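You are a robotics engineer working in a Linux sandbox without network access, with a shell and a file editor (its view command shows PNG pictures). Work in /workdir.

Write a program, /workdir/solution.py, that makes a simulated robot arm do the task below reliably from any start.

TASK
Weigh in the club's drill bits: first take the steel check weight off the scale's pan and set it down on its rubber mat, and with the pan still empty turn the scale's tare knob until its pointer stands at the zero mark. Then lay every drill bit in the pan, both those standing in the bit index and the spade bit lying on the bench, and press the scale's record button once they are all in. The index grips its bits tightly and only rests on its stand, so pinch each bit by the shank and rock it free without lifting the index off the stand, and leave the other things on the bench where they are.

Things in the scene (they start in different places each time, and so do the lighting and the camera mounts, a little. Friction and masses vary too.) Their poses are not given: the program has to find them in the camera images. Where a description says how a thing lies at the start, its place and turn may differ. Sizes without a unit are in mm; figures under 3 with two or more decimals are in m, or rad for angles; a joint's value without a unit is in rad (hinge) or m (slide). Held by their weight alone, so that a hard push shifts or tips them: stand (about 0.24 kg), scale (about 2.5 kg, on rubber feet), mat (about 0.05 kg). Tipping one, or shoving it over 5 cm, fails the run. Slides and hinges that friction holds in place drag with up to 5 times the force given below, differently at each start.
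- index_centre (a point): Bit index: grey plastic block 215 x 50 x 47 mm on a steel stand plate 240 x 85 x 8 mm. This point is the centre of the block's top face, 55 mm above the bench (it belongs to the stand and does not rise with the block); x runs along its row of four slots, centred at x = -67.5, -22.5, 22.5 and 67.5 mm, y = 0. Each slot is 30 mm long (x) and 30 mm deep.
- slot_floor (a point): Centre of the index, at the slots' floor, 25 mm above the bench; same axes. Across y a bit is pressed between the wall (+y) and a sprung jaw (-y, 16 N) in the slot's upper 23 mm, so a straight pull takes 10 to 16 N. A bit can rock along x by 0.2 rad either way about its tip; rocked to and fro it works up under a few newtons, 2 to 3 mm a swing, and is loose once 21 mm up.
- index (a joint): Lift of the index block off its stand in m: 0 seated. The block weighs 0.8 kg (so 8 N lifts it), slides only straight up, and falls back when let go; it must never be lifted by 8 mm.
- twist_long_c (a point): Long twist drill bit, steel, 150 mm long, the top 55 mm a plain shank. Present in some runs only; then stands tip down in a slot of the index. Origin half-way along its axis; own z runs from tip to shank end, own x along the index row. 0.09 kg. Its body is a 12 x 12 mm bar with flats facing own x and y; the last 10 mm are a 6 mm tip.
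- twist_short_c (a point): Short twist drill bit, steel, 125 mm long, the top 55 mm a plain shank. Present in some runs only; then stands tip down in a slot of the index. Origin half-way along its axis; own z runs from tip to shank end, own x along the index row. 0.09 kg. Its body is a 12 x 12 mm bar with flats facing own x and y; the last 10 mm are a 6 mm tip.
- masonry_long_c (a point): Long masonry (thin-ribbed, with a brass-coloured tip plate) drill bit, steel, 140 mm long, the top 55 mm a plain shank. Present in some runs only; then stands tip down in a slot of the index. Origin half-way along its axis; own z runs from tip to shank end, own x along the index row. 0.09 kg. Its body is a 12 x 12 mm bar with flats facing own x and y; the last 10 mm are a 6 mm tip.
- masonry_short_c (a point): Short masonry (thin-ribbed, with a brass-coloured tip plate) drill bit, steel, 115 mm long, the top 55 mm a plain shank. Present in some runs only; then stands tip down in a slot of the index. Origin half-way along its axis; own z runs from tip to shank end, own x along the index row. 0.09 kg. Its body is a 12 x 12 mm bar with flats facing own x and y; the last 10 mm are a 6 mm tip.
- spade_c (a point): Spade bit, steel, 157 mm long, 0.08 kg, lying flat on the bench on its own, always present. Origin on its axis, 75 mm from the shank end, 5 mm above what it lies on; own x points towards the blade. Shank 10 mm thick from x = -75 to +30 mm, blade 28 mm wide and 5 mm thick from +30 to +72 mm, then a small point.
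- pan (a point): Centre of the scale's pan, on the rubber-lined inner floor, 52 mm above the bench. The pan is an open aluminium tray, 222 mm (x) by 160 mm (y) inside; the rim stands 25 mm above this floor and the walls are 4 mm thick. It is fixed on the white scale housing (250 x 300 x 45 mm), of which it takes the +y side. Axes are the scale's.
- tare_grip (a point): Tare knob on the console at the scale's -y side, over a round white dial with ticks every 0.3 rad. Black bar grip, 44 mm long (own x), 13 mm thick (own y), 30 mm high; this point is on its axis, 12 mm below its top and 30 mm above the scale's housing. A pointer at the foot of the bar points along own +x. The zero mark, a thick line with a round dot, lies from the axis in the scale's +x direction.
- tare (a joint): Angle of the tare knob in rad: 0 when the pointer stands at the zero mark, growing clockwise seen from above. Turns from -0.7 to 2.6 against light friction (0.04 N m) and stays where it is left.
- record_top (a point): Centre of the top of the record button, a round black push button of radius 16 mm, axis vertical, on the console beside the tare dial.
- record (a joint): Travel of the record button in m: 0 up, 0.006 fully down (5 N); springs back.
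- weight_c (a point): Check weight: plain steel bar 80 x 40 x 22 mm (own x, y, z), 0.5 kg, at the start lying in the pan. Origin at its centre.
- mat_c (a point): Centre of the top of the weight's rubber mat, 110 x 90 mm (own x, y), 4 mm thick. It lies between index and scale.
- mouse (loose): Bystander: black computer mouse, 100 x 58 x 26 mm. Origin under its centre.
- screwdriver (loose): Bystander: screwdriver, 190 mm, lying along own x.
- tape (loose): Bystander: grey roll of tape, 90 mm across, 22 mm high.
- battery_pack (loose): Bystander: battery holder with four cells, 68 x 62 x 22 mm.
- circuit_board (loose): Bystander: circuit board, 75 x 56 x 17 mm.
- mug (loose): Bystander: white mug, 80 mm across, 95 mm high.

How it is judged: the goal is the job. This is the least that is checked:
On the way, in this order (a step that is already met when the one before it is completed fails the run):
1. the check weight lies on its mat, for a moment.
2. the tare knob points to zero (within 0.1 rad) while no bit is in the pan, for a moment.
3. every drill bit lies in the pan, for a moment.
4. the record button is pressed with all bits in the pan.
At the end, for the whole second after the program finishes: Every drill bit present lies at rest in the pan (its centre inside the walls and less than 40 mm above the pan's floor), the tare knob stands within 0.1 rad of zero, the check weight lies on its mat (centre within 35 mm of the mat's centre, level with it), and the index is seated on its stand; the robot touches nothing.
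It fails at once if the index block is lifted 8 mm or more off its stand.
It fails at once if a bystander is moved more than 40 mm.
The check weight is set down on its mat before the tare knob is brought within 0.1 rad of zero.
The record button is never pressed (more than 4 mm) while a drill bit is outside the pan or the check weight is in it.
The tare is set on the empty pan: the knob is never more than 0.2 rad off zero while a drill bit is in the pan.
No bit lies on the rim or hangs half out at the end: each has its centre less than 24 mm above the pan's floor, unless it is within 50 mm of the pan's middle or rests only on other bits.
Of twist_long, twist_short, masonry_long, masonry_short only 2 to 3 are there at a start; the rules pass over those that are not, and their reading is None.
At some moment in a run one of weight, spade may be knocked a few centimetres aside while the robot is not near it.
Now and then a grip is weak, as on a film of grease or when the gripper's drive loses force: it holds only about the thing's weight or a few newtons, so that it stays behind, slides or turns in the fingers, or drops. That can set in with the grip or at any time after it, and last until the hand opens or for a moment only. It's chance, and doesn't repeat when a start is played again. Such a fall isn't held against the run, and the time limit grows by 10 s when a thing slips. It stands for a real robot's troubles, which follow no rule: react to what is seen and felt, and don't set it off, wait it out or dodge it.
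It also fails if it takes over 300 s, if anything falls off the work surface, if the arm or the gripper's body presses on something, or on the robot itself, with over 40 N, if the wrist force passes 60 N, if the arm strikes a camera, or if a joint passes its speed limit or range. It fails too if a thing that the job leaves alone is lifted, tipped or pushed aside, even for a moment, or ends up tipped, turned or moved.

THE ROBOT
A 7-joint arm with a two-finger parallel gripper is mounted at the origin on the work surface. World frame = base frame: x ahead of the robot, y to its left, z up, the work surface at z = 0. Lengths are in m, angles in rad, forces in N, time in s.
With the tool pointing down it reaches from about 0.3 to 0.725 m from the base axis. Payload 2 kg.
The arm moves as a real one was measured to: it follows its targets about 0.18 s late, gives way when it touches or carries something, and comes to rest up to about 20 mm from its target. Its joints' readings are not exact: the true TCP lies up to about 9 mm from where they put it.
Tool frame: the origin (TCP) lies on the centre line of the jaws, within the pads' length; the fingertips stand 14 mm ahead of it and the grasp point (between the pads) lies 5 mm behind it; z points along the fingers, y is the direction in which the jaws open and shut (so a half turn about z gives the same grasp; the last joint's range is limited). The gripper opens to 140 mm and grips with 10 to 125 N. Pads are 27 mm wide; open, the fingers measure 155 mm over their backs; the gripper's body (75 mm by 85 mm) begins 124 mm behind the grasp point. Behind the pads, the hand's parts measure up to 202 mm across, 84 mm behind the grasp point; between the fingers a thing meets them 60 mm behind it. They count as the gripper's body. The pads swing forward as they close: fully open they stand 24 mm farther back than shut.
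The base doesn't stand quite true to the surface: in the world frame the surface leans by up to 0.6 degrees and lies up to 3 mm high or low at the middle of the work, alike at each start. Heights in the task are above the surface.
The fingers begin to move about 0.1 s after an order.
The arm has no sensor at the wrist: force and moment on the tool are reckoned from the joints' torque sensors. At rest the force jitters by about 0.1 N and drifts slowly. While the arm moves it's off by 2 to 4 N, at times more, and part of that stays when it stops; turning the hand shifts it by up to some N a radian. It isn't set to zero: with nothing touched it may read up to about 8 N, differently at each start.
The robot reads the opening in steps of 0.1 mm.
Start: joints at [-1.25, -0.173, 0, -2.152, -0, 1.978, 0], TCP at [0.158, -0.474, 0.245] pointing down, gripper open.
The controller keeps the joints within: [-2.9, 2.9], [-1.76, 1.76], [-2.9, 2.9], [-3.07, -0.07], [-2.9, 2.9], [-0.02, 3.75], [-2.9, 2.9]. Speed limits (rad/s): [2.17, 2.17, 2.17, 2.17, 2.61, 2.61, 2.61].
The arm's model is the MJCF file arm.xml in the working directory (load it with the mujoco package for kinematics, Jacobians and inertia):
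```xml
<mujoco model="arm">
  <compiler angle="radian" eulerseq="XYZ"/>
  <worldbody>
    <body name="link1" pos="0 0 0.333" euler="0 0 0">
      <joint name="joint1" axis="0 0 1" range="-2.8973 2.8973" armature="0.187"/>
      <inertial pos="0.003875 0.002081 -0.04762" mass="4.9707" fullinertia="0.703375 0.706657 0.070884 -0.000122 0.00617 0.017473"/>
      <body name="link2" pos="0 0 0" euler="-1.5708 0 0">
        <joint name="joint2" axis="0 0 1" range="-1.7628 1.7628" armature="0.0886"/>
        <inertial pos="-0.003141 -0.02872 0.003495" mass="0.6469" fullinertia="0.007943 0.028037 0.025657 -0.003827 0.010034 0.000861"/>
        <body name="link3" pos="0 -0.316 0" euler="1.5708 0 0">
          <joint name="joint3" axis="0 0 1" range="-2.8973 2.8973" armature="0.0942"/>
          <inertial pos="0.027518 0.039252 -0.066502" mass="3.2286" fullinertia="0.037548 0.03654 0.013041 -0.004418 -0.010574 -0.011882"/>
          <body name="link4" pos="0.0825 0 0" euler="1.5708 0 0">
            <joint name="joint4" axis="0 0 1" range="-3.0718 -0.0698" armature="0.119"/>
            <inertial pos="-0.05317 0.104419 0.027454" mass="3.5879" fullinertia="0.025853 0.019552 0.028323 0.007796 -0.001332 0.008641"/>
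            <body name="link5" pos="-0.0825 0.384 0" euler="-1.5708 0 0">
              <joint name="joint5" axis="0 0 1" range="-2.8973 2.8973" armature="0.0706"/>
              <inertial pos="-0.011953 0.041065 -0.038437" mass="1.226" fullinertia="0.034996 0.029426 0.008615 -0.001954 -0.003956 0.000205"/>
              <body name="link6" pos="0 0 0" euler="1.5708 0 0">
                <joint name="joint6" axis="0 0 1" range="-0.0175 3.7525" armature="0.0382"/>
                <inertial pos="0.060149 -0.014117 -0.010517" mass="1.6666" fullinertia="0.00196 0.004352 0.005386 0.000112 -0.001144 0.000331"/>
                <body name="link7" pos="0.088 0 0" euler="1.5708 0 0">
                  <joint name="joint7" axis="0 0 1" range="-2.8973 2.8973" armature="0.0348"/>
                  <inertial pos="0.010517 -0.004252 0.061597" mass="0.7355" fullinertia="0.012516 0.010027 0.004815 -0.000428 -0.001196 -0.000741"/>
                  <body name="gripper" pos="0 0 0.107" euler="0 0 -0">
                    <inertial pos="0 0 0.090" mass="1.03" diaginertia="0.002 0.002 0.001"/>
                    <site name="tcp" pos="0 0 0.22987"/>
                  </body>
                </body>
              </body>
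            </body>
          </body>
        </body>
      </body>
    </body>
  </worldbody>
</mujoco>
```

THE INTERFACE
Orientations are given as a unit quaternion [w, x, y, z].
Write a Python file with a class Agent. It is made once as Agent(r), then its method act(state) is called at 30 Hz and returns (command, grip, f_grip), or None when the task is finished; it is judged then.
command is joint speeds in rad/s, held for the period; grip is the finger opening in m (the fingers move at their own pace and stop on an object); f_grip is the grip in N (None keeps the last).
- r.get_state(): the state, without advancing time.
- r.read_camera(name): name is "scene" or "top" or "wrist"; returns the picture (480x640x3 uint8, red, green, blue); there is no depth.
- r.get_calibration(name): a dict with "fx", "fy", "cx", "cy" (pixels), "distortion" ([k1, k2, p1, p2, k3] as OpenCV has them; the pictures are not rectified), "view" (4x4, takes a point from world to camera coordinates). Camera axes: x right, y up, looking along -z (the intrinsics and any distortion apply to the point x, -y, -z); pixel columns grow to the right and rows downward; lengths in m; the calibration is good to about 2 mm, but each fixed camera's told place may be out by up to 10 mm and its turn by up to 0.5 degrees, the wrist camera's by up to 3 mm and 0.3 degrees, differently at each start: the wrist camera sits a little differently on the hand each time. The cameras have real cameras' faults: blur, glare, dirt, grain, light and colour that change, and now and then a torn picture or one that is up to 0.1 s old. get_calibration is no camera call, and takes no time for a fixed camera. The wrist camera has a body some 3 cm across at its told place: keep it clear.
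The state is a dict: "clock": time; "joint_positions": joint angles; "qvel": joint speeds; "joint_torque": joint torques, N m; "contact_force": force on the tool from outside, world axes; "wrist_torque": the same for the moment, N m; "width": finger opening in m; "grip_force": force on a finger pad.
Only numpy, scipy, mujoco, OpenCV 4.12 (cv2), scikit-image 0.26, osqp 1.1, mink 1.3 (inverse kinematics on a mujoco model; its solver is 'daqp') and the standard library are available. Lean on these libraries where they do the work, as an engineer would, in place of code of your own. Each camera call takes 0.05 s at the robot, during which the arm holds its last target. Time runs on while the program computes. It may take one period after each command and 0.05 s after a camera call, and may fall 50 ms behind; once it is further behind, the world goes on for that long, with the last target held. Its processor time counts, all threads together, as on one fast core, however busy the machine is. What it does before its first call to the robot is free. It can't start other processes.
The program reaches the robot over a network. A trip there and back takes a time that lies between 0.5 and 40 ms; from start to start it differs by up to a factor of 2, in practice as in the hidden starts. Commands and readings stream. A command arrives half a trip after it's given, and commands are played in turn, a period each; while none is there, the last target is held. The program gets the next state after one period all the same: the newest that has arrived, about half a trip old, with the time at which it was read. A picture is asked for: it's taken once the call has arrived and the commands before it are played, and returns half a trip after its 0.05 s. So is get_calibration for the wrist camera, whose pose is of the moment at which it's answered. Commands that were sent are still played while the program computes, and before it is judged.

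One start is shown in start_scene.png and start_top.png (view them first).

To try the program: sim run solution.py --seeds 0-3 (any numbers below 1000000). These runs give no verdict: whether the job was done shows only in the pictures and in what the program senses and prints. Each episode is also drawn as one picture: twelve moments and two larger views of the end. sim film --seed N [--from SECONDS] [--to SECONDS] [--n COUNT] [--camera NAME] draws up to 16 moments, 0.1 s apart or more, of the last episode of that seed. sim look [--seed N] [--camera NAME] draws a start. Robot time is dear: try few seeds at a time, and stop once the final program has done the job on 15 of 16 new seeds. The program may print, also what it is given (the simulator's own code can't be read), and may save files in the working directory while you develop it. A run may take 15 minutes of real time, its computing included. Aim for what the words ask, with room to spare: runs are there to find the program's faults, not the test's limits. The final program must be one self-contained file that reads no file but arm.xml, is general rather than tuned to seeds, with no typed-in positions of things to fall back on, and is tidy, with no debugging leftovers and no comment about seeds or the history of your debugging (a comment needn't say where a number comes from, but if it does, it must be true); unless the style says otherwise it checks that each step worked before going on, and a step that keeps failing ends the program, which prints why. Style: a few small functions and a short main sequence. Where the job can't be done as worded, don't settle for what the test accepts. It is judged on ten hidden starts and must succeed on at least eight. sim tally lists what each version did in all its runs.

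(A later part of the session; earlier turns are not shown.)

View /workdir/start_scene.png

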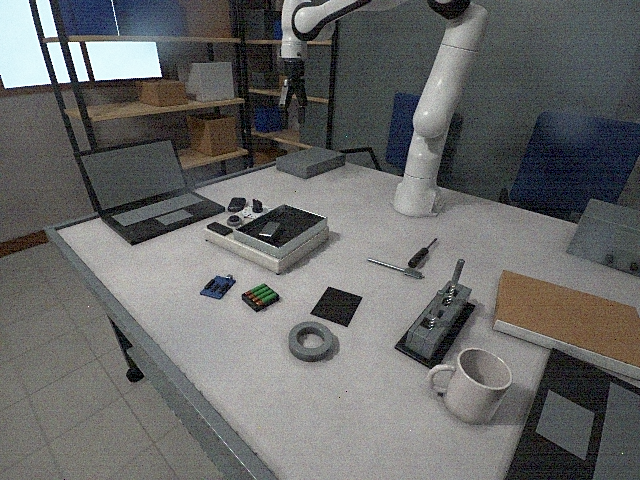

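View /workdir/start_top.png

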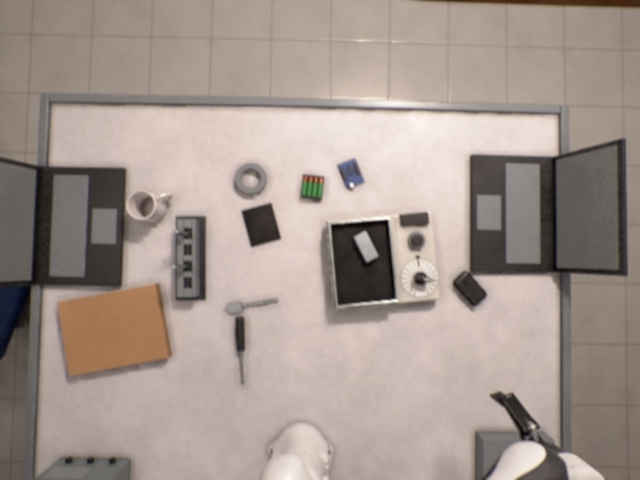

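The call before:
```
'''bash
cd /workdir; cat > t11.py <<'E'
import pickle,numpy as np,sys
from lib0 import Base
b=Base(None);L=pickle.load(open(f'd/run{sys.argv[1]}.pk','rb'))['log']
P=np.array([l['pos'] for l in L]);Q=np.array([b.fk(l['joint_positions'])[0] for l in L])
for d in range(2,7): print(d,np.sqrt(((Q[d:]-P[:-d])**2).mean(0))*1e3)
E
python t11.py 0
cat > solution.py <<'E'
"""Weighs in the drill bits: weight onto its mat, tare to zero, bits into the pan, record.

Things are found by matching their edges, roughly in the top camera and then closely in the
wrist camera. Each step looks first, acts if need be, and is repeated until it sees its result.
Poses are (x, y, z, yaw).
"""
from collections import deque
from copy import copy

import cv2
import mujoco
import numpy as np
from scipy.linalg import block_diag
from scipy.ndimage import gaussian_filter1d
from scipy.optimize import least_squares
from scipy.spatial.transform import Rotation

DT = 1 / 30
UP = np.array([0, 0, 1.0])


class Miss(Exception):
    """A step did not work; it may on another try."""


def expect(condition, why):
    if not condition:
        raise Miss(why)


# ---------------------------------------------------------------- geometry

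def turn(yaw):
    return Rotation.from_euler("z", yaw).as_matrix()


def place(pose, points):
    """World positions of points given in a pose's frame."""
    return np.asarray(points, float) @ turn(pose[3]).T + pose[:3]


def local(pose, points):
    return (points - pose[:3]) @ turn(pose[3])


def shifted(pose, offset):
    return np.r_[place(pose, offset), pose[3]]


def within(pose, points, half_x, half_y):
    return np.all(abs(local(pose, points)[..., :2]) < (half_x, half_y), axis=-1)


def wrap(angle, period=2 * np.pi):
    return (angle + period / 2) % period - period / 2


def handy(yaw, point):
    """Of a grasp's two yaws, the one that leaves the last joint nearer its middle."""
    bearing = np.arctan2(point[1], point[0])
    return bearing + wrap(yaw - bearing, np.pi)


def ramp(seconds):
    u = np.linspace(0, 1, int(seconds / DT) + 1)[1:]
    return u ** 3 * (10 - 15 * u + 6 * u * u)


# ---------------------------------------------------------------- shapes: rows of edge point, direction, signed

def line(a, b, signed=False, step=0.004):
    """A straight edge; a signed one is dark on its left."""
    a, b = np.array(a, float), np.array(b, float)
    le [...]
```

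View /workdir/d/m.png

```text
2 [3.14089233 3.52780053 3.47215863]
3 [2.26239152 1.46452063 2.65214879]
4 [2.4724569  2.89331872 2.50902699]
5 [3.58653111 5.57766415 3.14370481]
6 [5.03201583 8.38272936 4.21216806]
seed 0: ran (217.25 s, 5.05 s of it while the program computed)
  peaks (forces smoothed over 0.04 s; joint_speed as a share of its limit): {'wrist_N': 18.01, 'joint_speed': 0.67}
  printed:
      11.0 - 11.3 grasp (0.036594, 63.1, array([0.1952, 2.5267, 1.4989]))
      15.6 - 17.6 touch_down (np.float64(0.0267), 'pan', np.float64(0.0507))
      4.3 - 19.1 weight_to_mat None
      19.1 - 20.4 weight_to_mat True
      20.4 - 25.1 read_dial 1.314
      25.1 - 28.7 read_dial 1.347
      20.4 - 28.7 calibrate_camera [-0.0012  0.0007  0.    ]
      28.7 - 29.3 read_dial 1.32
      32.1 - 32.5 grasp (0.011172000000000001, 33.3, array([1.68  , 1.035 , 0.8454]))
      28.7 - 36.3 set_tare None
      36.3 - 36.9 read_dial 0.017
      36.3 - 36.9 set_tare True
      52.1 - 54.8 touch_down (np.float64(0.0141), 'pan', np.float64(0.0506))
      54.8 - 55.1 grasp (0.007524, 35.9, array([ 0.7166, -0.2065, -0.164 ]))
      59.9 - 61.8 touch_down (np.float64(0.0653), 'pan', np.float64(0.0506))
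      36.9 - 63.0 gather None
      63.0 - 65.0 gather True
      70.4 bits {-0.0675: (0.0, 0.116), 0.0225: (0.0, 0.142), 0.0675: (-0.01, 0.128)}
      76.9 - 77.3 grasp (0.010944, 23.8, array([-0.7364,  1.1034,  0.8238]))
      70.4 - 77.3 pinch_bit (array([0.5016, 0.282 , 0.0532, 0.0876]), np.float64(-0.015), np.float64(0.0))
      77.3 - 91.5 rock_free None
      99.2 - 100.8 gather True
      108.2 - 108.6 grasp (0.010830000000000001, 23.9, array([0.1244, 0.4059, 0.9179]))
      100.8 - 108.6 pinch_bit (array([0.5008, 0.28  , 0.0537, 0.0922]), np.float64(-0.018), np.float64(0.03))
      108.6 - 131.0 rock_free None
      138.7 - 140.2 gather True
      148.1 - 148.5 grasp (0.010830000000000001, 24.0, array([0.4748, 0.9387, 1.0984]))
      140.2 - 148.5 pinch_bit (array([0.5018, 0.2818, 0.0553, 0.0887]), np.float64(-0.019), np.float64(0.0))
      148.5 - 172.6 rock_free None
      180.2 - 181.7 gather True
      186.8 bits {}
      192.8 - 196.1 touch_down (np.float64(0.0711), 'pan', np.float64(0.0507))
      186.8 - 197.0 press_record True
      207.6 - 207.9 grasp (0.036708000000000005, 60.3, array([0.1727, 1.9829, 1.9109]))
      210.8 - 212.5 touch_down (np.float64(0.0285), 'pan', np.float64(0.0507))
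      197.0 - 214.0 weight_to_mat None
      214.0 - 215.3 weight_to_mat True
    The weigh-in is done.
seed 0 drawn, picture: /workdir/pics/film_13_0.png
1 run
PAN:0.99 DIAL:0.90 PAN:1.00 WEIGHT:0.44 WEIGHT:0.92 WEIGHT:0.91 MAT:0.99 WEIGHT:0.92 WEIGHT:0.44 DIAL:0.93 KNOB:0.78 DIAL:0.90 KNOB:0.72 DIAL:0.96 KNOB:0.72 DIAL:0.91 KNOB:0.77 PAN:1.00 SPADE:0.00 WEIGHT:0.92 WEIGHT:0.42 SPADE:0.68 WEIGHT:0.91 WEIGHT:0.47 SPADE:0.36 SPADE:0.80 PAN:1.00 SPADE:0.86 INDEX:0.71 INDEX:0.71 INDEX:0.90 SHANK_END:0.51 PAN:1.00 bit:0.83 INDEX:0.96 SHANK_END:0.54 PAN:1.00 bit:0.74 INDEX:0.92 SHANK_END:0.61 PAN:1.00 bit:0.81 INDEX:0.80 INDEX:0.76 BUTTON:0.77 MAT:0.90 WEIGHT:0.78 WEIGHT:0.45 WEIGHT:0.82 MAT:0.99 WEIGHT:0.93 WEIGHT:0.44
```

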